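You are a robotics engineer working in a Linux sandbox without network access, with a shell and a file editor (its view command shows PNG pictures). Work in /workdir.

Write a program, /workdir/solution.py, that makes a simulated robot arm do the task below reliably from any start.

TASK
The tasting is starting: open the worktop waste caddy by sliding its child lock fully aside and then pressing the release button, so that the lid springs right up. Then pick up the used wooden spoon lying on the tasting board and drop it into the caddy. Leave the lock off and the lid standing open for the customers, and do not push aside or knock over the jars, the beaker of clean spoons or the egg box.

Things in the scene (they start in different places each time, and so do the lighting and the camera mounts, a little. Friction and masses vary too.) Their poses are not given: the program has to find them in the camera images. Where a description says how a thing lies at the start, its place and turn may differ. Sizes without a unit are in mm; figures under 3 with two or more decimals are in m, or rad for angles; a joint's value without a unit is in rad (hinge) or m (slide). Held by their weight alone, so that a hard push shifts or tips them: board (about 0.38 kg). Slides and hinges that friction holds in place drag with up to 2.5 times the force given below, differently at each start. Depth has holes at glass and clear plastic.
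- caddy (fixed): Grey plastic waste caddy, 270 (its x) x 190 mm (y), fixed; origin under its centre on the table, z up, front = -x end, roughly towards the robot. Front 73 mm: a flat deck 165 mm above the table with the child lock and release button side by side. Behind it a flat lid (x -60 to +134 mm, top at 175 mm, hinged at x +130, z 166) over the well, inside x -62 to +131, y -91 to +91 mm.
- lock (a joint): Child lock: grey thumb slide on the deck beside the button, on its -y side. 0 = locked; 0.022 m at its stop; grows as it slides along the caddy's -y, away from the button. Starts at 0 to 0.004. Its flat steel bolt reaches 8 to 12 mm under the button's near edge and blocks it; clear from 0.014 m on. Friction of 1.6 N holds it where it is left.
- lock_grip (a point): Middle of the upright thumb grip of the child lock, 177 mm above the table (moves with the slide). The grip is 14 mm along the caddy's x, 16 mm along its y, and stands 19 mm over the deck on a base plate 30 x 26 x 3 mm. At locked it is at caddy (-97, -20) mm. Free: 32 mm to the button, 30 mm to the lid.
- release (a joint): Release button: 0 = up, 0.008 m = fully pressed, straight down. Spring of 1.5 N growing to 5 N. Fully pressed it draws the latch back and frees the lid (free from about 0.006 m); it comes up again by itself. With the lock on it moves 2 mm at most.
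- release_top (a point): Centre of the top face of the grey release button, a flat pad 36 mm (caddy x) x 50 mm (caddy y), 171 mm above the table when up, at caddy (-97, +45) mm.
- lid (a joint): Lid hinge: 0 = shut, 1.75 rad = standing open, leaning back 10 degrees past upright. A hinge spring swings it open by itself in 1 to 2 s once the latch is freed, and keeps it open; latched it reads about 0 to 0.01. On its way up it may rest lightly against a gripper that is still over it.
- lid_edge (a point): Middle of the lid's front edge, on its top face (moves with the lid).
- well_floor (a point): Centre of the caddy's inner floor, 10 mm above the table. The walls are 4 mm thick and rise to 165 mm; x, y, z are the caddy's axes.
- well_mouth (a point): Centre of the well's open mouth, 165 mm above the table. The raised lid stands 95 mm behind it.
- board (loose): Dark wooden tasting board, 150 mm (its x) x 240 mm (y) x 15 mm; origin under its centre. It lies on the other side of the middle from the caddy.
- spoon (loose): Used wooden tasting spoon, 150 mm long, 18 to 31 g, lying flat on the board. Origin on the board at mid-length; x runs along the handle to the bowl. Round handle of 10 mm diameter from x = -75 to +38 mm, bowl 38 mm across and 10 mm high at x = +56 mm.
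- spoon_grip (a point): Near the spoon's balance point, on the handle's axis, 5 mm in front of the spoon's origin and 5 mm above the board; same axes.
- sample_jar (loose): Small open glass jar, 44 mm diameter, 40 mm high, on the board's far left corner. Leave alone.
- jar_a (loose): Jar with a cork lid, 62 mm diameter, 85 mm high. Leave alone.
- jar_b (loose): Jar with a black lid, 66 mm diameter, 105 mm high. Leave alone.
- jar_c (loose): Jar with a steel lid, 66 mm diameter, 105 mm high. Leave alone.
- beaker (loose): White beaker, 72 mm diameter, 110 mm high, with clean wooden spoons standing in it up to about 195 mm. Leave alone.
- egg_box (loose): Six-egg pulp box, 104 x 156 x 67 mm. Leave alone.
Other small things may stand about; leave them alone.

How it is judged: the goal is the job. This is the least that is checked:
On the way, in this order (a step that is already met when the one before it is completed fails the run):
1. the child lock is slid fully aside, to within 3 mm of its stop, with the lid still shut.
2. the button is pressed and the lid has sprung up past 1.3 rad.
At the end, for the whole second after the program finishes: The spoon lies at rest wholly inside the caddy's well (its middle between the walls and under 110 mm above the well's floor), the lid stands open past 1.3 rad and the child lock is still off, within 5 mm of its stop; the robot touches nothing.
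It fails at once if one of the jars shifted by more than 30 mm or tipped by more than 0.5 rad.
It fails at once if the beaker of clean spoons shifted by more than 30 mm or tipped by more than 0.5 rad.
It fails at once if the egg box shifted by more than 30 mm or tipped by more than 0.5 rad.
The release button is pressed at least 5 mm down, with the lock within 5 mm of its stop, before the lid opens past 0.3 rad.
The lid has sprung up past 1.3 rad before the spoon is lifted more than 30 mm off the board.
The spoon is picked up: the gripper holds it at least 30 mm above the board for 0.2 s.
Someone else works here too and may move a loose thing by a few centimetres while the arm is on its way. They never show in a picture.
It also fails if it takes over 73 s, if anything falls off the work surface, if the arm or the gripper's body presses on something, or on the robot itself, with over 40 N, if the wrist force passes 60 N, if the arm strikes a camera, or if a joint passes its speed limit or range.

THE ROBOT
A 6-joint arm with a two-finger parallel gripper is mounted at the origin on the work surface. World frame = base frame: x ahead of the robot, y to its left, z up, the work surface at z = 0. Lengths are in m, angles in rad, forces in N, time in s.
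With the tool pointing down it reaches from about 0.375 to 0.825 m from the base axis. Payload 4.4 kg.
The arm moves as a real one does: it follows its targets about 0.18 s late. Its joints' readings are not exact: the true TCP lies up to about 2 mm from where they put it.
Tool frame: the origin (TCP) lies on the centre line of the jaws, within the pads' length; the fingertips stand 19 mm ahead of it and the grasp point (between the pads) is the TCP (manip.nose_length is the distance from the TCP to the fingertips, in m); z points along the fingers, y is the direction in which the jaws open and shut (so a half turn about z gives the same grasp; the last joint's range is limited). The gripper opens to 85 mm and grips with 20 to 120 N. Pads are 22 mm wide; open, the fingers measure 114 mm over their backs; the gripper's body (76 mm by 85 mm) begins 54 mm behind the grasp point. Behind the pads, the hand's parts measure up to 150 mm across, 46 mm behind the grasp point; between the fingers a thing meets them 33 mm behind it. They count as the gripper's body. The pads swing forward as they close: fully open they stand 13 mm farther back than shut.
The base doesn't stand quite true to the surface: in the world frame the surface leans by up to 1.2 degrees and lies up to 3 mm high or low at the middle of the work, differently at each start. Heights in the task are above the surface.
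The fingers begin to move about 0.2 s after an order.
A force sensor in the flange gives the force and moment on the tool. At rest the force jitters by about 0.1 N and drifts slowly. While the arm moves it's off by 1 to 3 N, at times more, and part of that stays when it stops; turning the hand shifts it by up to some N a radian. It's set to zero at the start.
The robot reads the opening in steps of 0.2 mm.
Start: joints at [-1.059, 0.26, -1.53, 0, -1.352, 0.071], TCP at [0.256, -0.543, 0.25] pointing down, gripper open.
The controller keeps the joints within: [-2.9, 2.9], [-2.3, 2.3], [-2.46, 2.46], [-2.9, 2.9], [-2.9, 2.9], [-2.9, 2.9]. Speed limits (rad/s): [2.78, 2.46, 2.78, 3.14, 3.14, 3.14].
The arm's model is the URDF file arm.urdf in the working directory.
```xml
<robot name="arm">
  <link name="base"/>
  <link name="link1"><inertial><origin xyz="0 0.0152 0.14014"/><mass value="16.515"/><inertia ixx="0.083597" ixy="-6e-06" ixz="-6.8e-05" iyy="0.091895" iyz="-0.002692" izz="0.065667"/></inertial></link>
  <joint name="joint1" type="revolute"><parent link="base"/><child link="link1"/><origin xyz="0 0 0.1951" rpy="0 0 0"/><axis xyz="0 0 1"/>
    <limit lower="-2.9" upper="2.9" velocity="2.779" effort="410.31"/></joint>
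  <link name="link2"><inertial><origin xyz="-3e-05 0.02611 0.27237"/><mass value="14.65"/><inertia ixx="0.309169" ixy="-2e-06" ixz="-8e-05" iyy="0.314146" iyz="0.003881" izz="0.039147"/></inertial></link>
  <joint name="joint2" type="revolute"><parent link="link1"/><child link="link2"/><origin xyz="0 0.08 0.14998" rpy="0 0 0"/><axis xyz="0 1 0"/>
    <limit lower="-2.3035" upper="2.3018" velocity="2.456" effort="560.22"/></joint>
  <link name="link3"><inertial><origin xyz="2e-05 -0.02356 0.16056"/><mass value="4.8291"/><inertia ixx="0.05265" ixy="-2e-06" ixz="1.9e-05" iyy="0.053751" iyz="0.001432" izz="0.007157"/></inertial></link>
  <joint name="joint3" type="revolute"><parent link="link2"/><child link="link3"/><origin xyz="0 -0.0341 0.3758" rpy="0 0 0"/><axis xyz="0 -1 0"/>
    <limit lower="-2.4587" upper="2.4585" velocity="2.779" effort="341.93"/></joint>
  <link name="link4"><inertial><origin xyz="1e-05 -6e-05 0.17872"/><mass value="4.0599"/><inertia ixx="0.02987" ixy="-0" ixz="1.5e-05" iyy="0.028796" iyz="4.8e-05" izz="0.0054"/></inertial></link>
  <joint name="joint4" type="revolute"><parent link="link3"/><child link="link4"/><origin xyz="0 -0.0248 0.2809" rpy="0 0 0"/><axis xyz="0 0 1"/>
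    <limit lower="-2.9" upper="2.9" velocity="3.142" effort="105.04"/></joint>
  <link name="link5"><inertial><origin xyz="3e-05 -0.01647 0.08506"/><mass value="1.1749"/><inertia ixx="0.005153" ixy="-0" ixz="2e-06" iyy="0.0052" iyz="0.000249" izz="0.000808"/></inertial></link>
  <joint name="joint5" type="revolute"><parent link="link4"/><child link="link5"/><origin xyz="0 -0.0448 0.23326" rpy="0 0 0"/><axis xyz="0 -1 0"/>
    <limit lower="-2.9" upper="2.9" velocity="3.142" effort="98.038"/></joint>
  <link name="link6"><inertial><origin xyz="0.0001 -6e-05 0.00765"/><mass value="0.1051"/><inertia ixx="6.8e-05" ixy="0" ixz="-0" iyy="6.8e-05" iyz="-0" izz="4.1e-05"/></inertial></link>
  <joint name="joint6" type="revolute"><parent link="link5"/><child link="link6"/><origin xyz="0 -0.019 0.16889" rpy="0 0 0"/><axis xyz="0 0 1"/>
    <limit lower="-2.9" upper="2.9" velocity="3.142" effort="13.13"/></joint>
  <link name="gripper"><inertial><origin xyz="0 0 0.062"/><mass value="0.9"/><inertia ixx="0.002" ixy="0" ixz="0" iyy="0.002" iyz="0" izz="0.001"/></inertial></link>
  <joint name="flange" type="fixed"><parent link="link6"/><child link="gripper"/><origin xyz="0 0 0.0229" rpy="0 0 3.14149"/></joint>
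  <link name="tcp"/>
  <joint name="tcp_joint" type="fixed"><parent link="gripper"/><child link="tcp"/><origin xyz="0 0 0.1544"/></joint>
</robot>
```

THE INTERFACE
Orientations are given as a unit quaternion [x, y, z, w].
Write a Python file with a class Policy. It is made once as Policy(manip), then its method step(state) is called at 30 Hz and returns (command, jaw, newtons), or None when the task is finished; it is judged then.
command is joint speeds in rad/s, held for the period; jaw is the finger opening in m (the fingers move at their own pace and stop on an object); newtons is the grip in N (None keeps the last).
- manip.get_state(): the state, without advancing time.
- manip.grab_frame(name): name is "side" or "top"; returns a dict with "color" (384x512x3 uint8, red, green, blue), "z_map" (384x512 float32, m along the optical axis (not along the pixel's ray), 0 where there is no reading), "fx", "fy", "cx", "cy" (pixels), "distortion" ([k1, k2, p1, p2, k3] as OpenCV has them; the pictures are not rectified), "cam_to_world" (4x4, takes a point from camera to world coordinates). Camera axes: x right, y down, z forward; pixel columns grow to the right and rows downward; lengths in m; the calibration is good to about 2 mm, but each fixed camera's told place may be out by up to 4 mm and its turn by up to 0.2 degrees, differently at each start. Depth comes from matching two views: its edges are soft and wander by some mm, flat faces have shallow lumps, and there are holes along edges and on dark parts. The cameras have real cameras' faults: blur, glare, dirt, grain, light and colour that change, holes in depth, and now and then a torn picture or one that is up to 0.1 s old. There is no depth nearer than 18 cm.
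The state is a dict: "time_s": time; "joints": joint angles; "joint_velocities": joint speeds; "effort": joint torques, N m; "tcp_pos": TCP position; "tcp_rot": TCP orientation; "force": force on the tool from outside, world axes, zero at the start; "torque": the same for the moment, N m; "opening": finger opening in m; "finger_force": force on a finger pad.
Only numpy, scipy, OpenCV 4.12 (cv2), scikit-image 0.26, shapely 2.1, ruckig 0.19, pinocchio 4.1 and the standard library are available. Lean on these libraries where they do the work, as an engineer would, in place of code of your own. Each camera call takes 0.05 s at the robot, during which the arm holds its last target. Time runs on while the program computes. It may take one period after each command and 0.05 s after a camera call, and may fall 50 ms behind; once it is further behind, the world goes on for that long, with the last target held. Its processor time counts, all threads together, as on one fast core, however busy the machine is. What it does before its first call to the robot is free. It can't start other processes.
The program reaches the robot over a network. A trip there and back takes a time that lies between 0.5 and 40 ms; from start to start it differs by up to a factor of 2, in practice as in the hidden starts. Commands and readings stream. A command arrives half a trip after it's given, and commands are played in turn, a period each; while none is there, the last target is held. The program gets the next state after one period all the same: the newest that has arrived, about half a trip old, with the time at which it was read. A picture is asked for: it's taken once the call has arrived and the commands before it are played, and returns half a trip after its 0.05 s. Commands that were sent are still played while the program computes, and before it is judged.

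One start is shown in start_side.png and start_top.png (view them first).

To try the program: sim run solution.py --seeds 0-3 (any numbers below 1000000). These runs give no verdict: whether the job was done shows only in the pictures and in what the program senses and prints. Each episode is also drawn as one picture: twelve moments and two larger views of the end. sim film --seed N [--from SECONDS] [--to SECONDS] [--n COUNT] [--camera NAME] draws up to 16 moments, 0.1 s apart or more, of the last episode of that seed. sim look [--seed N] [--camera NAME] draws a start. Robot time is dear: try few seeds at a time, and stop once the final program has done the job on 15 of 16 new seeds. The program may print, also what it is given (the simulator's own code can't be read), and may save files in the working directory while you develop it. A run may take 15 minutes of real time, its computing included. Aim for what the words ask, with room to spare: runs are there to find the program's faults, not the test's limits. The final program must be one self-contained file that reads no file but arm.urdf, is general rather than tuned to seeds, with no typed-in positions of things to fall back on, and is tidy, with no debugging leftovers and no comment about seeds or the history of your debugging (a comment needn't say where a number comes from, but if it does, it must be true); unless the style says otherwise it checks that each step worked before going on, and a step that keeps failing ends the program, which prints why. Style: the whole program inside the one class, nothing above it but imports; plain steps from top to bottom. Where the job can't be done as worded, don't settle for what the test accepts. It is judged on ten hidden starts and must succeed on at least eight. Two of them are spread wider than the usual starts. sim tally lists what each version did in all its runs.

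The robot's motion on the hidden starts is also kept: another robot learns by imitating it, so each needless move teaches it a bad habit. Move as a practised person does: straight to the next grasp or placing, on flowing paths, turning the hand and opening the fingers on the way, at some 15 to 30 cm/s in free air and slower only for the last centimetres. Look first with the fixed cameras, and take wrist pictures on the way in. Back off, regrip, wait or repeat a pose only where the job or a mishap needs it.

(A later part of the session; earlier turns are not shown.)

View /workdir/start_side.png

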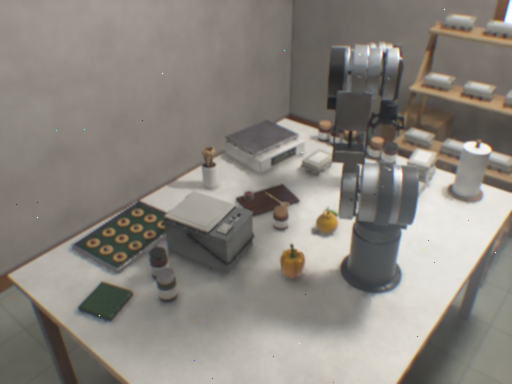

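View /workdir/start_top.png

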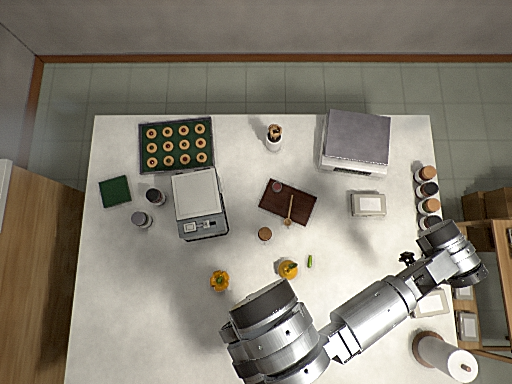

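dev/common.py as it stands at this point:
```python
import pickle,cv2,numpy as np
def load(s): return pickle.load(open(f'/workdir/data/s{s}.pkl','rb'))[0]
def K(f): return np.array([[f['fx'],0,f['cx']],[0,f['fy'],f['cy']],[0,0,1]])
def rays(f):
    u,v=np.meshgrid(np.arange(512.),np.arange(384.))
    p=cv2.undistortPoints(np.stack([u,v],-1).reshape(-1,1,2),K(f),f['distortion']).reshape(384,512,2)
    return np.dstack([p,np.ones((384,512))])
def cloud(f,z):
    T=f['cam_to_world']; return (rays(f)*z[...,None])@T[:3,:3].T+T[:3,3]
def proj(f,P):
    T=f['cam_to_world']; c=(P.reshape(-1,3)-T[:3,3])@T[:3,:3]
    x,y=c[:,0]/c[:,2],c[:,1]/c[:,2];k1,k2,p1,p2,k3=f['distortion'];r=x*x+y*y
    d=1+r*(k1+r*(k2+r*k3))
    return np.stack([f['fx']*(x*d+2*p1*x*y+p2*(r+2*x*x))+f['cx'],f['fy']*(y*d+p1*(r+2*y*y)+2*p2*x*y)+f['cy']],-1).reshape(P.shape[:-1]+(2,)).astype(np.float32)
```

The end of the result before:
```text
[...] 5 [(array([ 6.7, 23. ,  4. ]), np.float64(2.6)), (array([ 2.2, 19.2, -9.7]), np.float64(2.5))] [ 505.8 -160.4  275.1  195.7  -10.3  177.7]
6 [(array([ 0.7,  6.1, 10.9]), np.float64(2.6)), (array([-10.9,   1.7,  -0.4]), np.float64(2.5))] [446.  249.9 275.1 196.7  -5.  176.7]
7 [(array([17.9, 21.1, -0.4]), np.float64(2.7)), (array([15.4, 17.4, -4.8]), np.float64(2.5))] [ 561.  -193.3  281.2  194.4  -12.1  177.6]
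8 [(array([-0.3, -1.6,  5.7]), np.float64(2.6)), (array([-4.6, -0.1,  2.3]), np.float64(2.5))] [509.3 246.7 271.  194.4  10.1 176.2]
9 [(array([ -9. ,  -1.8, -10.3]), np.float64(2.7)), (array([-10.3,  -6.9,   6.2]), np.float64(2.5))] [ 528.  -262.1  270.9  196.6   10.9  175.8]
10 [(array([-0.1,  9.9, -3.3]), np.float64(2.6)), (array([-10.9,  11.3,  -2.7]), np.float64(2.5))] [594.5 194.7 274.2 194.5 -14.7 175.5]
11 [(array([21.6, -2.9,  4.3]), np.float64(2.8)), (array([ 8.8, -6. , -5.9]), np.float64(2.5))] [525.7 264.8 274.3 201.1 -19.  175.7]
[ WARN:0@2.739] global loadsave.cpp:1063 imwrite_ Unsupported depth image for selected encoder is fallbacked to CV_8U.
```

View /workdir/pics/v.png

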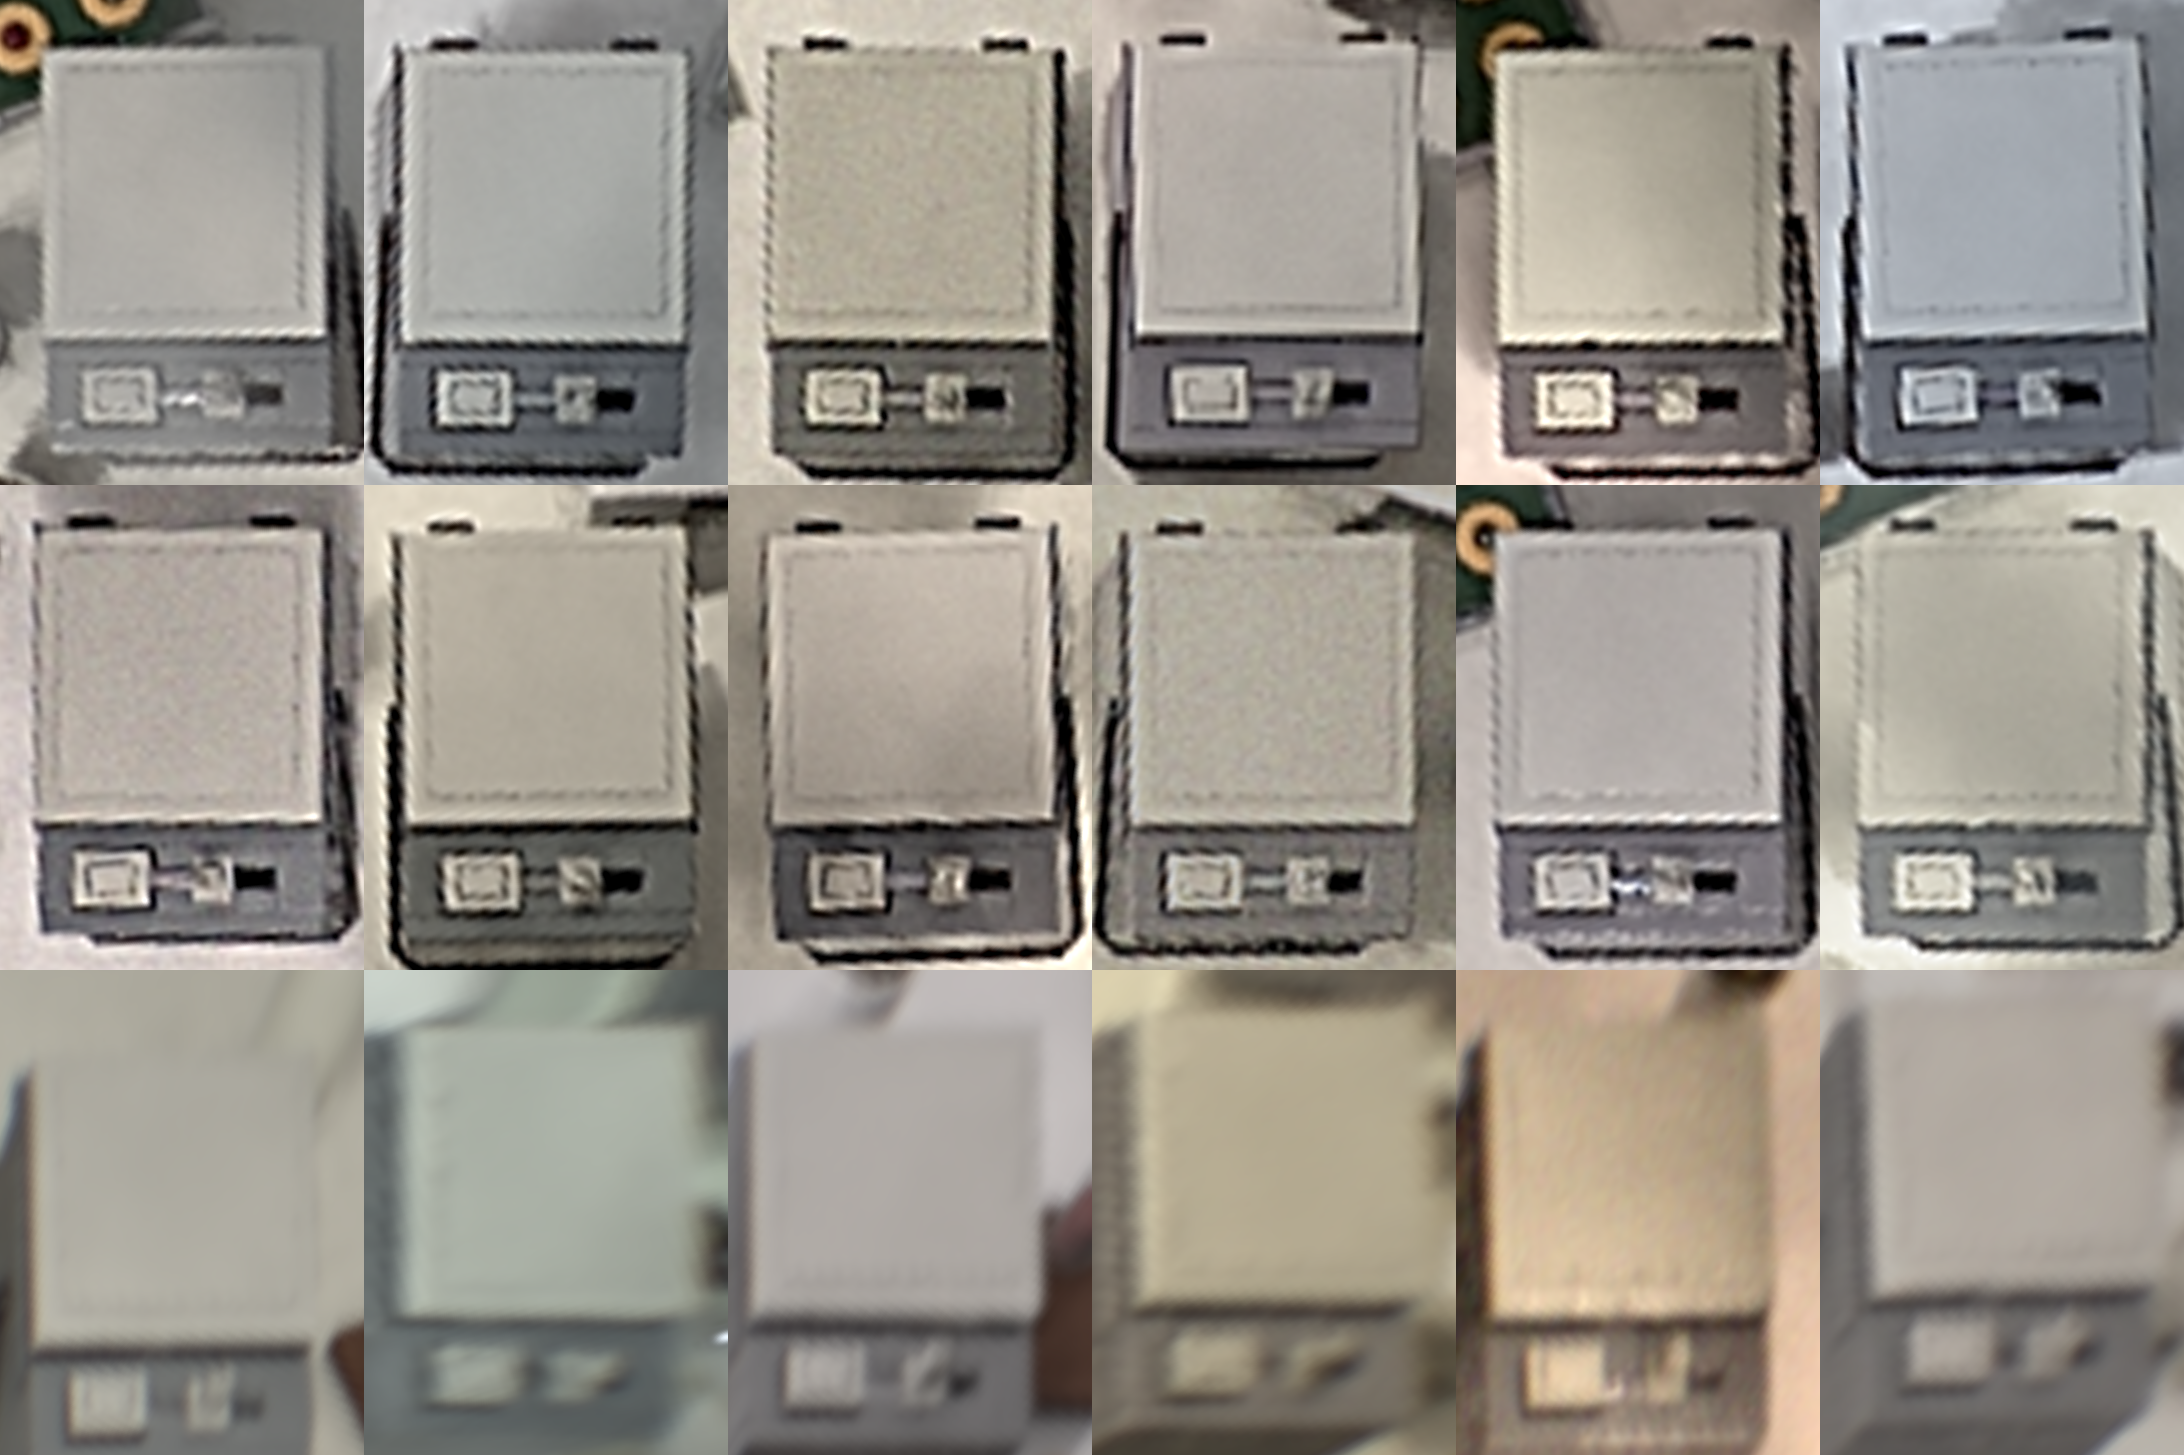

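```bash
cd /workdir; cat > dev/v4.py <<'E'
import sys,warnings; sys.path.insert(0,'dev'); warnings.simplefilter('ignore')
from common import *
rows=[]
gx,gy=np.meshgrid(np.arange(.85,.3,-.0025),np.arange(.55,-.55,-.0025),indexing='ij')
W=np.dstack([gx,gy,gx*0+.02])
for s in (0,2,4,6,9,11):
    D=load(s); r=[]
    for n in ('top','side'):
        f=D[n][0]
        im=cv2.remap(f['color'].astype(np.float32),proj(f,W),None,cv2.INTER_LINEAR)
        im/=np.median(im.reshape(-1,3),0)
        r.append(np.clip(im[...,::-1]*180,0,255))
        r.append(np.dstack([np.clip((im[...,0]-im[...,2])*400+40,0,255)]*3))
    rows.append(np.hstack(r))
cv2.imwrite('pics/v.png',np.vstack(rows).astype(np.uint8))
E
python3 dev/v4.py
cat > dev/kin.py <<'E'
import pinocchio as pin,numpy as np
from scipy.spatial.transform import Rotation as Ro
np.set_printoptions(precision=2,suppress=True)
m=pin.buildModelFromUrdf('arm.urdf');d=m.createData();fid=m.getFrameId('tcp')
def ik(p,R,q):
    for i in range(100):
        J=pin.computeFrameJacobian(m,d,q,fid,pin.LOCAL_WORLD_ALIGNED);pin.framesForwardKinematics(m,d,q);T=d.oMf[fid]
        e=np.r_[p-T.translation,pin.log3(R@T.rotation.T)];q=q+0.5*np.linalg.solve(J,e)
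    return q
q0=np.array([-1.059, 0.26, -1.53, 0, -1.352, 0.071])
pin.framesForwardKinematics(m,d,q0);print(d.oMf[fid])
for r in (.3,.35,.4,.5,.7,.8):
  for z in (.035,.19,.26):
    print(r,z,[ik(np.array([r,0,z]),Ro.from_euler('ZYX',[0,-t,np.pi]).as_matrix(),np.array([0,.26,-1.53,0,-1.35,0])) for t in (0,.2)])
E
python3 dev/kin.py
```

View /workdir/pics/v.png

```text
  R =
    0.426753    -0.904368 -0.000199496
   -0.904368    -0.426753  0.000355152
-0.000406323  2.88556e-05           -1
  p =  0.255798 -0.542573  0.250254

0.3 0.035 [array([ 0.14, -0.27, -2.53, -0.  , -0.88,  0.14]), array([ 0.19, -0.55, -2.73, -0.05, -0.77,  0.22])]
0.3 0.19 [array([ 0.14, -0.57, -2.38, -0.  , -1.32,  0.14]), array([ 0.19, -0.85, -2.55, -0.04, -1.25,  0.19])]
0.3 0.26 [array([ 0.14, -0.61, -2.27, -0.  , -1.48,  0.14]), array([ 0.19, -0.87, -2.42, -0.04, -1.39,  0.19])]
0.35 0.035 [array([ 0.12, -0.11, -2.39, -0.  , -0.85,  0.12]), array([ 0.15, -0.32, -2.59, -0.05, -0.68,  0.19])]
0.35 0.19 [array([ 0.12, -0.39, -2.27, -0.  , -1.26,  0.12]), array([ 0.15, -0.63, -2.44, -0.03, -1.14,  0.16])]
0.35 0.26 [array([ 0.12, -0.44, -2.17, -0.  , -1.42,  0.12]), array([ 0.15, -0.67, -2.33, -0.03, -1.29,  0.16])]
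0.4 0.035 [array([ 0.11,  0.03, -2.26, -0.  , -0.85,  0.11]), array([ 0.13, -0.15, -2.45, -0.04, -0.64,  0.16])]
0.4 0.19 [array([ 0.11, -0.23, -2.15, -0.  , -1.22,  0.11]), array([ 0.13, -0.45, -2.33, -0.03, -1.06,  0.14])]
0.4 0.26 [array([ 0.11, -0.29, -2.05, -0.  , -1.38,  0.11]), array([ 0.13, -0.5 , -2.22, -0.03, -1.22,  0.14])]
0.5 0.035 [array([ 0.09,  0.27, -1.99, -0.  , -0.88,  0.09]), array([ 0.1 ,  0.12, -2.18, -0.03, -0.64,  0.12])]
0.5 0.19 [array([ 0.09,  0.05, -1.89, -0.  , -1.2 ,  0.09]), array([ 0.1 , -0.13, -2.08, -0.02, -0.99,  0.11])]
0.5 0.26 [array([ 0.09, -0.01, -1.8 , -0.  , -1.35,  0.09]), array([ 0.1 , -0.19, -1.99, -0.02, -1.14,  0.11])]
0.7 0.035 [array([ 0.06,  0.72, -1.35, -0.  , -1.07,  0.06]), array([ 0.07,  0.57, -1.59, -0.02, -0.78,  0.08])]
0.7 0.19 [array([ 0.06,  0.56, -1.26, -0.  , -1.32,  0.06]), array([ 0.07,  0.39, -1.51, -0.02, -1.05,  0.07])]
0.7 0.26 [array([ 0.06,  0.53, -1.17, -0.  , -1.45,  0.06]), array([ 0.07,  0.34, -1.43, -0.01, -1.17,  0.07])]
0.8 0.035 [array([ 0.05,  0.99, -0.92, -0.  , -1.23,  0.05]), array([ 0.06,  0.8 , -1.23, -0.01, -0.9 ,  0.07])]
0.8 0.19 [array([ 0.05,  0.87, -0.8 , -0.  , -1.47,  0.05]), array([ 0.06,  0.65, -1.14, -0.01, -1.15,  0.06])]
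0.8 0.26 [array([ 0.05,  0.86, -0.68, -0.  , -1.6 ,  0.05]), array([ 0.06,  0.62, -1.05, -0.01, -1.27,  0.06])]
```

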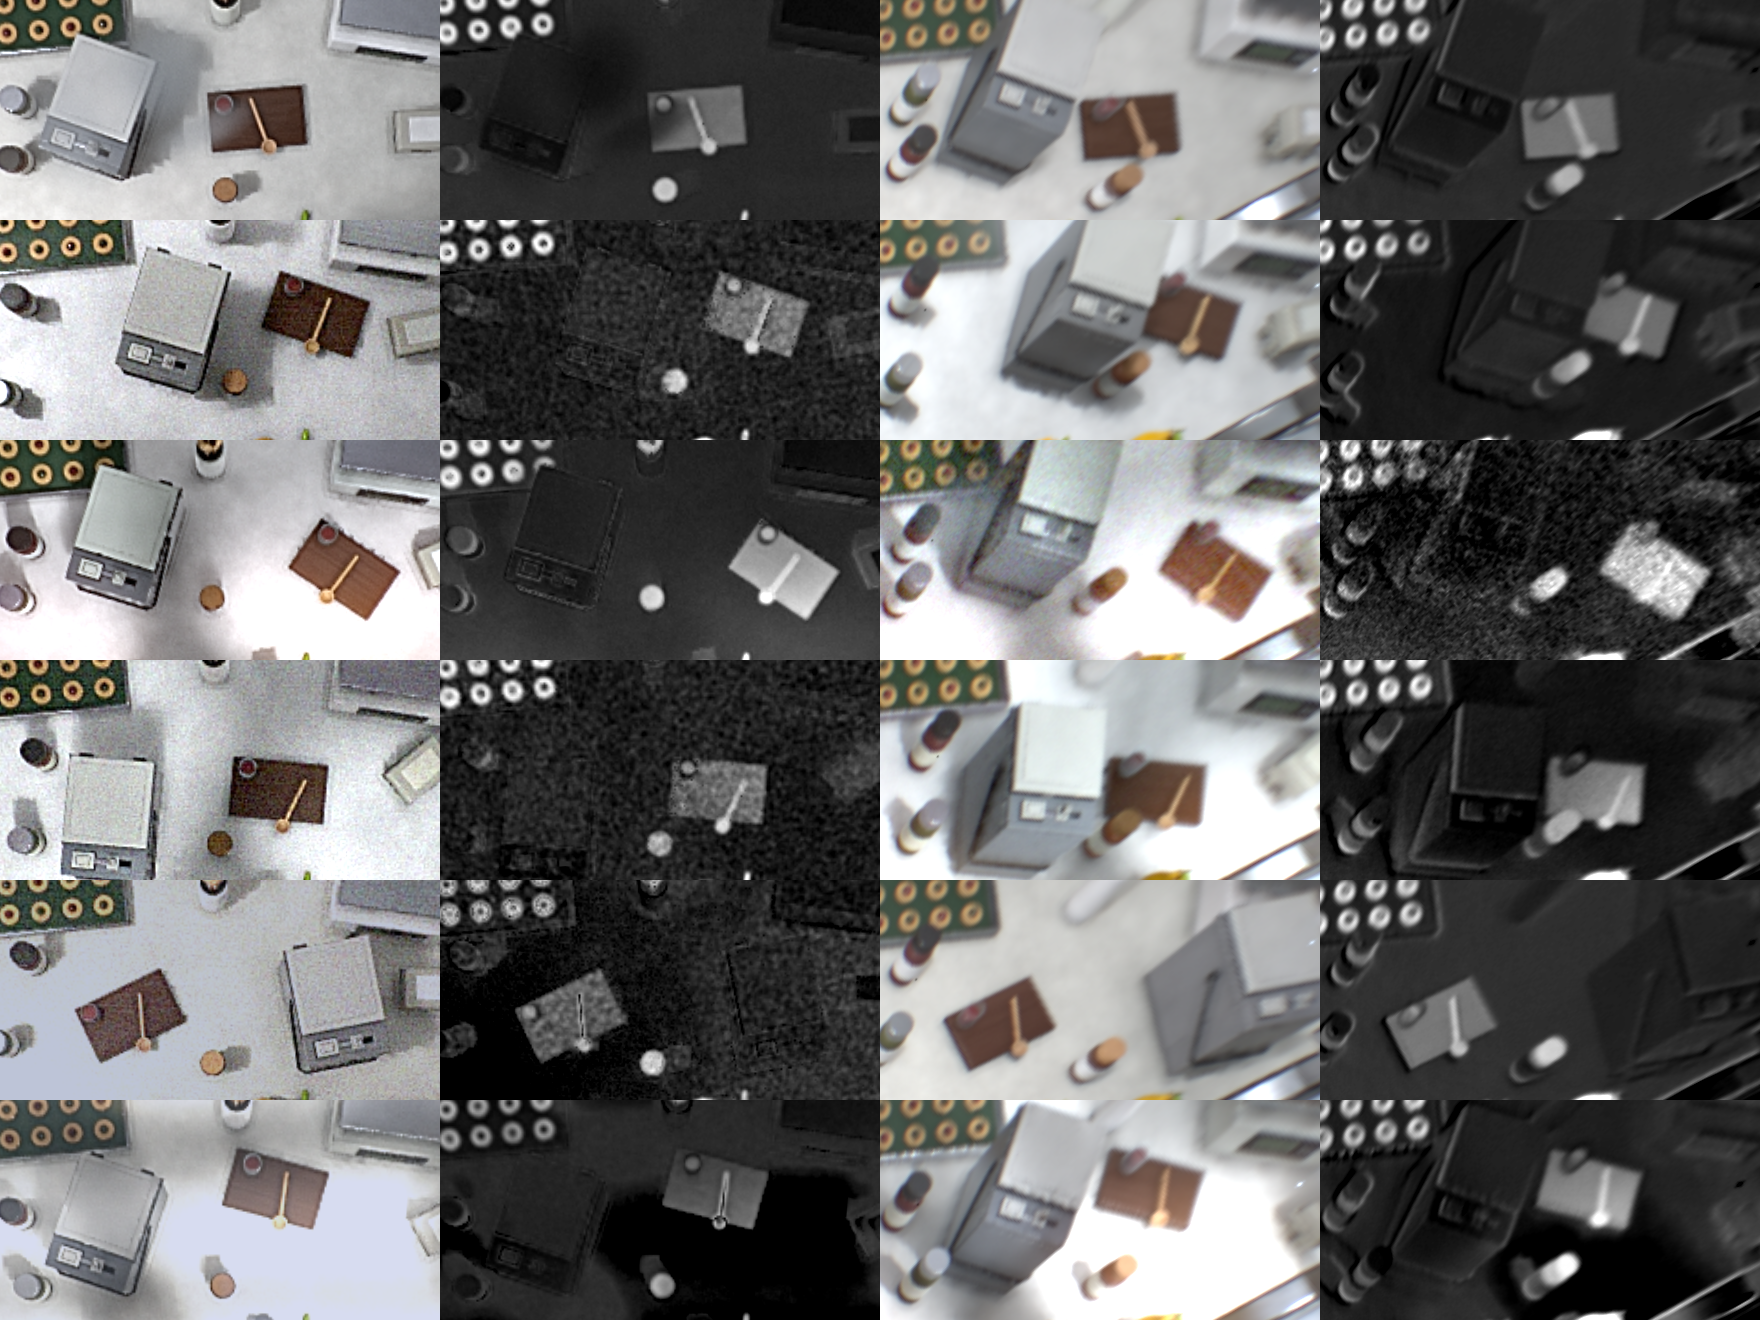

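```bash
cd /workdir; cat > solution.py <<'E'
import cv2
import numpy as np
import pinocchio as pin
import ruckig
from scipy.spatial.transform import Rotation


class Policy:
    """Unlocks and opens the waste caddy, then drops the used spoon into it.

    A hand pose is [x, y, z, yaw, lean]: the place of the shut fingertips, the heading of the
    tool's x axis, and how far the fingers point ahead of straight down. A thing's pose is
    [x, y, yaw] on the work surface. The job is the generator `job`, which yields once a period.
    """

    DT = 1 / 30
    TRIES = 3

    # Sizes from the task, in the caddy's frame or above the surface.
    LOCK_GRIP = (-0.097, -0.020)
    LOCK_TRAVEL = 0.022
    BUTTON = (-0.097, 0.045)
    BUTTON_Z = 0.171
    WELL = (0.0345, 0.0)
    RIM_Z = 0.165
    HINGE = (0.130, 0.166)
    BOARD_Z = 0.015

    FAST = 0.28
    CREEP = 0.025
    SPOON_JAW = 0.040

    class Failed(Exception):
        """A step cannot be done; the message says why."""

    def __init__(self, manip):
        self.manip = manip
        self.model = pin.buildModelFromUrdf("arm.urdf")
        self.data = self.model.createData()
        self.tcp = self.model.getFrameId("tcp")
        self.script = self.job()
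        self.strokes = []
        self.rays = {}
        self.grip = 40.0

    def step(self, state):
        self.state = state
        try:
            next(self.script)
        except StopIteration:
            return None
        except self.Failed as reason:
            print(f"Stopped: {reason}")
            return None
        return self.joint_speeds(), self.jaw, self.grip

    # ------------------------------------------------------------------ the job

    def job(self):
        self.joints = np.array(self.state["joints"])
        self.pose = self.hand()
        self.goal = self.pose.copy()
        self.jaw = self.state["opening"]

        self.survey()
        yield from self.open_caddy()
        yield from self.pick_spoon()
        yield from self.drop_spoon()
        print("Done: the caddy is open and the spoon was let go inside it.")

    def survey(self):
        top = self.picture("top", 3)
        self.fit_surface(top)
        self.caddy = self.find_caddy(top)
        self.spoon = self.find_spoon(top, self.find_board(top), 0.15, np.pi)
        side = self.find_spoon(self.picture("side"), self.spoon, 0.03, 0.15)
        self.side_error = None if side is None else side - self.spoon
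        print(self.caddy, self.spoon, self.side_error)

    def open_caddy(self):
        yaw = self.caddy[2]
        lean = np.interp(np.hypot(*self.at(self.caddy, *self.LOCK_GRIP, 0)[:2]), [0.33, 0.40], [0, 0.2])
        def over(x, y, z):
            return np.r_[self.at(self.caddy, x, y, z), yaw, lean]
        x, y = self.LOCK_GRIP
        self.jaw = 0.0
        hover = over(x, y + 0.028, 0.215)
        yield from self.move(hover, self.FAST, blend=0.03, bow=self.round_base(hover))
        yield from self.move(over(x, y + 0.028, 0.176), 0.08, blend=0.002)
        yield from self.wait(0.1)
        hit = yield from self.feel(over(x, y - 0.025, 0.176), self.CREEP, 9.0)
        print("lock", hit, self.local(self.caddy, self.hand()[:3]))
        x, y = self.BUTTON
        yield from self.move(over(x + 0.005, y, 0.183), 0.15, blend=0.006, bow=(0, 0, 0.007))
        hit = yield from self.feel(over(x + 0.005, y, 0.153), self.CREEP, 10.0)
        print("button", hit, self.local(self.caddy, self.hand()[:3]))
        yield from self.wait(0.1)
        self.watch_spoon("top")
        print("lid", self.lid_angle("side"))
        yield from self.move(over(x - 0.01, y, 0.225), 0.2, blend=0.03)

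    def over_spoon(self, z):
        yaw = self.nearest(self.spoon[2], self.caddy[2], np.pi)
        return np.r_[self.at(self.spoon, 0.005, 0, z), yaw, 0]

    def pick_spoon(self):
        self.jaw = self.SPOON_JAW
        yield from self.move(self.over_spoon(0.215), self.FAST, blend=0.08)
        yield from self.move(self.over_spoon(0.09), self.FAST, blend=0.01)
        self.watch_spoon("side")
        yield from self.move(self.over_spoon(self.BOARD_Z + 0.008), 0.15, blend=0.003)
        hit = yield from self.feel(self.over_spoon(self.BOARD_Z - 0.015), self.CREEP, 4.0)
        print("board", hit, self.local(self.spoon, self.hand()[:3]))
        self.jaw = 0.0
        yield from self.move(self.goal + [0, 0, 0.003, 0, 0], 0.05)
        print("lid", self.lid_angle("top"))
        yield from self.wait(0.6)
        print("opening", self.state["opening"])

    def drop_spoon(self):
        yaw = self.nearest(self.caddy[2] + np.pi / 4, self.goal[3], np.pi / 2)
        def over(x, y, z):
            return np.r_[self.at(self.caddy, x, y, z), yaw, 0]
        yield from self.move(self.over_spoon(0.215), self.FAST, blend=0.07)
        yield from self.move(over(*self.WELL, 0.215), self.FAST, blend=0.03)
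        yield from self.move(over(*self.WELL, 0.135), 0.15)
        yield from self.wait(0.1)
        print("opening", self.state["opening"])
        self.jaw = self.SPOON_JAW
        yield from self.wait(0.5)
        yield from self.move(over(0, 0, 0.24), 0.2)
        yield from self.wait(0.2)

    def watch_spoon(self, camera):
        error = self.side_error if camera == "side" else 0
        seen = self.find_spoon(self.picture(camera), self.spoon + error, 0.07, 0.6)
        print("watch", camera, None if seen is None else seen - error - self.spoon)
        if seen is not None:
            self.spoon = seen - error

    # ------------------------------------------------------------------ seeing

    def picture(self, camera, count=1):
        """A frame; of several, the median, which drops grain and torn pictures."""
        frames = [self.manip.grab_frame(camera) for _ in range(count)]
        frame = dict(frames[0], camera=camera)
        if count > 1:
            for key in ("color", "z_map"):
                frame[key] = np.sort([f[key] for f in frames], axis=0)[count // 2]
        frame["matrix"] = np.array([[frame["fx"], 0, frame["cx"]], [0, frame["fy"], frame["cy"]], [0, 0, 1]])
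        return frame

    def cloud(self, frame):
        """World point of every pixel, NaN where there is no depth."""
        depth = frame["z_map"]
        if frame["camera"] not in self.rays:
            pixels = np.indices(depth.shape, np.float32)[::-1].reshape(2, -1).T.copy()
            flat = cv2.undistortPoints(pixels[:, None], frame["matrix"], frame["distortion"])
            self.rays[frame["camera"]] = cv2.convertPointsToHomogeneous(flat).reshape(*depth.shape, 3)
        points = self.rays[frame["camera"]] * np.where(depth > 0, depth, np.nan)[..., None]
        return cv2.transform(points, frame["cam_to_world"][:3])

    def fit_surface(self, frame):
        """The surface's slope. Its fitted height is mostly depth bias, so it is kept as that."""
        points = self.cloud(frame)[::2, ::2].reshape(-1, 3)
        self.middle = np.array([0.55, 0.0])
        offset = points[:, :2] - self.middle
        near = (np.abs(offset) < [0.4, 0.6]).all(axis=1) & (np.abs(points[:, 2]) < 0.04)
        terms, z = np.c_[offset[near], np.ones(near.sum())], points[near, 2]
        flat = np.ones(len(z), bool)
        for band in (0.015, 0.010, 0.007, 0.005, 0.005, 0.005):
            plane = np.linalg.lstsq(terms[flat], z[flat], rcond=None)[0]
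            flat = np.abs(terms @ plane - z) < band
        self.slope, self.depth_bias = plane[:2], plane[2]

    def at(self, thing, x, y, z):
        """World place of (x, y) in a thing's frame, z above the surface."""
        cos, sin = np.cos(thing[2]), np.sin(thing[2])
        x, y = thing[0] + cos * x - sin * y, thing[1] + sin * x + cos * y
        x, y = x - z * self.slope[0], y - z * self.slope[1]
        return np.stack([x, y, z + (x - self.middle[0]) * self.slope[0] + (y - self.middle[1]) * self.slope[1]], -1)

    def local(self, thing, points):
        """The inverse of `at`."""
        z = points[..., 2] - (points[..., :2] - self.middle) @ self.slope
        x, y = (points[..., i] + z * self.slope[i] - thing[i] for i in (0, 1))
        cos, sin = np.cos(thing[2]), np.sin(thing[2])
        return np.stack([cos * x + sin * y, cos * y - sin * x, z], -1)

    def plan_view(self, frame, thing, xs, ys, z):
        """The picture as a map of the level z: rows follow xs, columns ys, in a thing's frame."""
        to_camera = np.linalg.inv(frame["cam_to_world"])
        points = self.at(thing, *np.meshgrid(xs, ys, indexing="ij"), z) @ to_camera[:3, :3].T + to_camera[:3, 3]
        u, v = points[..., 0] / points[..., 2], points[..., 1] / points[..., 2]
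        k1, k2, p1, p2, k3 = frame["distortion"]
        r2 = u * u + v * v
        radial = 1 + r2 * (k1 + r2 * (k2 + r2 * k3))
        column = frame["fx"] * (u * radial + 2 * p1 * u * v + p2 * (r2 + 2 * u * u)) + frame["cx"]
        row = frame["fy"] * (v * radial + 2 * p2 * u * v + p1 * (r2 + 2 * v * v)) + frame["cy"]
        return cv2.remap(frame["color"], np.float32(column), np.float32(row), cv2.INTER_LINEAR).astype(np.float32)

    def match(self, frame, guess, z, draw, size, cell, reach, turns):
        """Best pose of a drawing near a guess, and its correlation with the picture's brightness.

        draw(x, y) gives the drawing's brightness, NaN where it does not count.
        """
        half = cell * np.arange(-round(size / cell), round(size / cell) + 1)
        shifts = cell * np.arange(-round(reach / cell), round(reach / cell) + 1)
        span = cell * np.arange(-(len(half) // 2 + len(shifts) // 2), len(half) // 2 + len(shifts) // 2 + 1)
        image = self.plan_view(frame, guess, span, span, z)[..., :2].mean(axis=2)
        image = cv2.GaussianBlur(image - image.mean(), (0, 0), 0.0015 / cell)
        x, y = np.meshgrid(half, half, indexing="ij")
        best, pose = -1.0, None
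        for turn in turns:
            drawing = np.float32(draw(np.cos(turn) * x + np.sin(turn) * y, np.cos(turn) * y - np.sin(turn) * x))
            mask = np.float32(np.isfinite(drawing))
            drawing = np.nan_to_num(drawing - np.nanmean(drawing))
            product, total, squares = (cv2.matchTemplate(a, b, cv2.TM_CCORR)
                                       for a, b in ((image, drawing), (image, mask), (image * image, mask)))
            spread = np.maximum(squares - total * total / mask.sum(), 25 * mask.sum())
            scores = product / np.sqrt(spread * (drawing * drawing).sum())
            row, column = np.unravel_index(scores.argmax(), scores.shape)
            if scores[row, column] > best:
                best = scores[row, column]
                pose = np.r_[self.at(guess, shifts[row], shifts[column], 0)[:2], guess[2] + turn]
        return pose, best

    @staticmethod
    def soft(inside, edge=0.002):
        """0 outside a shape and 1 inside it, from the distance inside its blurred edge."""
        return 0.5 + 0.5 * np.tanh(inside / edge)

    def draw_deck(self, x, y):
        """The caddy's front from above: pale lid, button and slide on a dark deck with a black slot."""
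        def box(centre_y, half_x, half_y):
            return self.soft(np.minimum(half_x - np.abs(x), half_y - np.abs(y - centre_y)))
        shade = (self.soft(x - 0.036) + box(self.BUTTON[1], 0.018, 0.025)
                 + 0.6 * box(self.LOCK_GRIP[1] - 0.002, 0.015, 0.013) - 0.8 * box(-0.047, 0.007, 0.011))
        return np.where((x > -0.030) & (x < 0.060) & (np.abs(y) < 0.087), shade, np.nan)

    def draw_spoon(self, x, y):
        """The pale spoon on the dark board. The bowl may overhang, so its surroundings do not count."""
        handle = self.soft(np.minimum(0.005 - np.abs(y), x + 0.075), 0.003)
        bowl = np.hypot(x - 0.056, y) < 0.015
        return np.where(bowl, 0.8, np.where((x > -0.088) & (x < 0.028) & (np.abs(y) < 0.018), handle, np.nan))

    def find_caddy(self, frame):
        """Roughly from the outline of its top in depth, then finely from the look of its deck."""
        points = self.local((0, 0, 0), self.cloud(frame))
        level = np.abs(points[..., 2] - self.depth_bias - 0.172) < 0.022
        level &= (points[..., 0] > 0.2) & (np.hypot(points[..., 0], points[..., 1]) < 1.0)
        count, labels = cv2.connectedComponents(cv2.morphologyEx(np.uint8(level), cv2.MORPH_CLOSE, np.ones((3, 3))))
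        outlines = []
        for label in range(1, count):
            top = points[(labels == label) & level]
            if len(top) > 500:
                centre, (length, width), angle = cv2.minAreaRect(np.float32(top[:, :2] * 1000))
                yaw = np.radians(angle if length > width else angle + 90)
                yaw = self.nearest(yaw, np.arctan2(centre[1], centre[0]), np.pi)
                misfit = abs(max(length, width) - 270) + abs(min(length, width) - 190)
                outlines.append((misfit, centre[0] / 1000, centre[1] / 1000, yaw))
        if not outlines:
            return None
        rough = min(outlines)[1:]
        deck = np.r_[self.at(rough, self.BUTTON[0], 0, 0)[:2], rough[2]]
        deck, score = self.match(frame, deck, self.BUTTON_Z, self.draw_deck, 0.10, 0.002, 0.03, np.linspace(-0.18, 0.18, 9))
        deck, score = self.match(frame, deck, self.BUTTON_Z, self.draw_deck, 0.09, 0.001, 0.004, np.linspace(-0.03, 0.03, 7))
        self.score = score
        return np.r_[self.at(deck, -self.BUTTON[0], 0, 0)[:2], deck[2]] if score > 0.6 else None

    def find_board(self, frame):
        """Middle of the one large red-brown patch within the arm's reach."""
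        xs, ys = np.arange(0.25, 0.9, 0.005), np.arange(-0.6, 0.6, 0.005)
        view = self.plan_view(frame, (0, 0, 0), xs, ys, self.BOARD_Z)
        view /= np.median(view, axis=(0, 1))
        redness = (view[..., 0] - view[..., 1]) / (view[..., 0] + view[..., 1] + 0.1)
        patches = cv2.blur(cv2.medianBlur(np.uint8(np.clip(redness * 500, 0, 255)), 25).astype(np.float32), (25, 25))
        row, column = np.unravel_index(patches.argmax(), patches.shape)
        return np.array([xs[row], ys[column], 0.0])

    def find_spoon(self, frame, guess, reach, turn):
        z = self.BOARD_Z + 0.006
        turns = np.linspace(-turn, turn, 2 * int(np.ceil(turn / 0.12)) + 1)
        pose, score = self.match(frame, guess, z, self.draw_spoon, 0.09, 0.004, reach, turns)
        pose, score = self.match(frame, pose, z, self.draw_spoon, 0.09, 0.0015, 0.006, np.linspace(-0.06, 0.06, 5))
        self.score = score
        return pose if score > 0.6 else None

    def lid_angle(self, camera):
        """The hinge angle at which most depth points lie, or None if too few do."""
        points = self.local(self.caddy, self.cloud(self.picture(camera)))
        ahead, up = self.HINGE[0] - points[..., 0], points[..., 2] - self.HINGE[1]
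        on_lid = (np.abs(points[..., 1]) < 0.075) & (np.abs(np.hypot(ahead, up) - 0.135) < 0.04) & (up > -0.02)
        return np.median(np.arctan2(up[on_lid], ahead[on_lid])) if on_lid.sum() > 30 else None

    # ------------------------------------------------------------------ moving

    @staticmethod
    def nearest(angle, wanted, period):
        """The angle, plus whole periods, that lies closest to the wanted one."""
        return angle + period * np.round((wanted - angle) / period)

    def hand(self):
        """The hand's pose as the robot reads it."""
        axes = Rotation.from_quat(self.state["tcp_rot"])
        yaw, pitch, _ = axes.as_euler("ZYX")
        return np.r_[self.state["tcp_pos"] + axes.apply([0, 0, self.manip.nose_length]), yaw, -pitch]

    def round_base(self, goal):
        """Sideways bow that keeps the way to the goal from cutting in close to the base."""
        middle = (self.goal[:2] + goal[:2]) / 2
        radius = np.linalg.norm(middle)
        return np.r_[middle / radius * max(0.0, 0.43 - radius), 0]

    def start(self, goal, speed, bow=(0, 0, 0)):
        """Begins a jerk-limited stroke from the last goal to a new one. Overlapping strokes add up."""
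        change = goal - self.goal
        length = max(np.linalg.norm(change[:3]), 0.2 * np.abs(change[3:]).max(), 1e-4)
        limits, timing = ruckig.InputParameter(1), ruckig.Trajectory(1)
        limits.current_position, limits.target_position = [0.0], [length]
        limits.max_velocity, limits.max_acceleration, limits.max_jerk = [speed], [0.8], [6.0]
        ruckig.Ruckig(1).calculate(limits, timing)
        stroke = dict(change=change, bow=np.r_[bow, 0, 0], timing=timing, length=length, time=0.0, left=length)
        self.strokes.append(stroke)
        self.goal = np.array(goal)
        return stroke

    def move(self, goal, speed, blend=0.0, bow=(0, 0, 0)):
        """Moves towards the goal, and hands over to the next stroke `blend` short of it."""
        stroke = self.start(goal, speed, bow)
        while stroke["left"] > blend + 1e-6:
            yield

    def feel(self, goal, speed, newtons):
        """Creeps towards the goal until something resists with that force; says whether it did."""
        way = (goal - self.goal)[:3]
        way /= np.linalg.norm(way)
        free = np.array(self.state["force"])
        stroke = self.start(goal, speed)
        while stroke["left"] > 1e-6:
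            yield
            if (free - self.state["force"]) @ way > newtons:
                self.strokes = []
                self.goal = self.pose.copy()
                self.goal[:3] += way * ((self.hand() - self.pose)[:3] @ way)
                return True
        return False

    def wait(self, seconds):
        for _ in range(round(seconds / self.DT)):
            yield

    def joint_speeds(self):
        """Advances the strokes by a period and gives the joint speeds that follow them."""
        self.pose = self.goal.copy()
        for stroke in self.strokes:
            stroke["time"] = min(stroke["time"] + self.DT, stroke["timing"].duration)
            stroke["left"] = stroke["length"] - stroke["timing"].at_time(stroke["time"])[0][0]
            share = stroke["left"] / stroke["length"]
            self.pose += 4 * share * (1 - share) * stroke["bow"] - share * stroke["change"]
        self.strokes = [stroke for stroke in self.strokes if stroke["left"] > 1e-6]

        axes = Rotation.from_euler("ZYX", [self.pose[3], -self.pose[4], np.pi]).as_matrix()
        place = self.pose[:3] - axes[:, 2] * self.manip.nose_length
        joints = self.joints.copy()
        for _ in range(3):
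            jacobian = pin.computeFrameJacobian(self.model, self.data, joints, self.tcp, pin.LOCAL_WORLD_ALIGNED)
            now = pin.updateFramePlacement(self.model, self.data, self.tcp)
            error = np.r_[place - now.translation, pin.log3(axes @ now.rotation.T)]
            joints += jacobian.T @ np.linalg.solve(jacobian @ jacobian.T + 1e-4 * np.eye(6), error)
        joints = np.clip(joints, self.model.lowerPositionLimit + 0.02, self.model.upperPositionLimit - 0.02)
        speeds = (joints - self.joints) / self.DT
        speeds /= max(1.0, np.max(np.abs(speeds) / (0.7 * self.model.velocityLimit)))
        self.joints += speeds * self.DT
        return speeds
E
cat > dev/offline.py <<'E'
import sys,time,glob,re; sys.path.insert(0,'dev'); sys.path.insert(0,'.')
from common import *
cv2.setNumThreads(1)
np.set_printoptions(precision=3,suppress=True,linewidth=200)
from solution import Policy
class M:
    nose_length=.019
    def __init__(s,D): s.D=D; s.i={'top':0,'side':0}
    def grab_frame(s,n): s.i[n]+=1; return s.D[n][(s.i[n]-1)%len(s.D[n])]
ims=[]
for s in sorted(int(re.findall(r'\d+',f)[0]) for f in glob.glob('data/s*.pkl')):
    p=Policy(M(load(s))); t=[time.process_time()]
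    top=p.picture('top',3); p.fit_surface(top); t.append(time.process_time())
    p.caddy=c=p.find_caddy(top); sc=p.score; t.append(time.process_time())
    b=p.find_board(top); sp=p.find_spoon(top,b,.12,np.pi); ss=p.score; t.append(time.process_time())
    side=p.picture('side'); s2=p.find_spoon(side,sp,.07,.6); t.append(time.process_time())
    s2s=p.score
    s3=p.find_spoon(p.picture('top'),sp,.07,.6)
    print(s,c,'%.2f'%sc,sp,'%.2f %.2f %.2f'%(ss,s2s,p.score),None if s2 is None else s2-sp,s3-sp,np.diff(t),'%.2f %.2f'%(p.lid_angle('top'),p.lid_angle('side')))
    g=np.arange(.1,-.1,-.0008)
    a=p.plan_view(top,c,g-.08,g,.171)
    def rect(im,x0,x1,y0,y1,ox=0): cv2.rectangle(im,(int((.1-y1)/.0008),int((.1+ox-x1)/.0008)),(int((.1-y0)/.0008),int((.1+ox-x0)/.0008)),(0,255,0),1)
    rect(a,-.115,-.079,.02,.07,-.08); rect(a,-.135,-.06,-.095,.095,-.08)
    r=[a]
    for f,q in ((top,sp),(side,s2 if s2 is not None else sp)):
        a=p.plan_view(f,q,g,g[60:-60],.021); cv2.circle(a,(65,int(.044/.0008)),24,(0,255,0),1); cv2.line(a,(65,100),(65,int(.175/.0008)),(0,255,0),1); r.append(a)
    ims.append(np.hstack(r)[...,::-1])
while len(ims)%4: ims.append(ims[0]*0)
cv2.imwrite('pics/v.png',np.vstack([np.hstack(ims[i:i+4]) for i in range(0,len(ims),4)]).astype(np.uint8))
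E
OMP_NUM_THREADS=1 python3 dev/offline.py
```

View /workdir/pics/v.png

```text
0 [ 0.563  0.275 -0.336] 0.86 [ 0.535 -0.1   -2.793] 0.96 0.89 0.96 [-0.013  0.001  0.   ] [0. 0. 0.] [0.05  0.079 0.037 0.033] 0.15 0.02
1 [ 0.55  -0.156  0.317] 0.92 [0.46  0.334 3.142] 0.97 0.96 0.97 [-0.001 -0.006 -0.03 ] [0. 0. 0.] [0.059 0.074 0.035 0.031] 0.10 0.05
2 [ 0.58   0.112 -0.283] 0.89 [ 0.587 -0.247  2.793] 0.96 0.92 0.96 [ 0.002  0.007 -0.03 ] [ 0.    0.   -0.03] [0.057 0.078 0.036 0.032] 0.13 0.11
3 [ 0.515 -0.232  0.066] 0.89 [0.572 0.161 2.995] 0.94 0.95 0.94 [0. 0. 0.] [0. 0. 0.] [0.054 0.073 0.035 0.031] 0.07 0.06
4 [ 0.586  0.219 -0.291] 0.90 [ 0.5   -0.298  2.5  ] 0.96 0.88 0.96 [0.002 0.009 0.   ] [0. 0. 0.] [0.053 0.074 0.035 0.032] 0.08 0.07
5 [ 0.505 -0.155 -0.148] 0.92 [0.511 0.307 2.909] 0.96 0.93 0.96 [-0.005  0.004  0.03 ] [0. 0. 0.] [0.054 0.073 0.036 0.031] 0.02 0.10
6 [ 0.443  0.252 -0.081] 0.88 [ 0.482 -0.179  2.676] 0.95 0.92 0.96 [ 0.008 -0.007  0.   ] [0. 0. 0.] [0.055 0.076 0.037 0.032] 0.08 0.13
7 [ 0.561 -0.188 -0.191] 0.89 [0.567 0.283 2.909] 0.96 0.96 0.96 [0.006 0.003 0.   ] [0. 0. 0.] [0.054 0.074 0.036 0.032] 0.04 0.06
8 [0.507 0.245 0.192] 0.85 [ 0.523 -0.261  2.995] 0.97 0.84 0.97 [ 0.   -0.01  0.03] [-0.001  0.     0.   ] [0.052 0.078 0.034 0.03 ] 0.10 0.08
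9 [ 0.524 -0.264  0.195] 0.88 [ 0.492  0.196 -3.055] 0.96 0.94 0.95 [-0.009  0.013  0.   ] [0. 0. 0.] [0.056 0.072 0.034 0.03 ] 0.13 0.03
10 [ 0.59   0.196 -0.249] 0.86 [ 0.53  -0.276 -2.823] 0.96 0.88 0.96 [-0.005  0.007  0.   ] [0. 0. 0.] [0.052 0.073 0.034 0.029] 0.06 0.02
11 [ 0.524  0.266 -0.314] 0.89 [ 0.594 -0.156  3.025] 0.95 0.78 0.95 [ 0.004  0.004 -0.03 ] [ 0.002 -0.     0.   ] [0.049 0.074 0.034 0.031] 0.03 0.05
```

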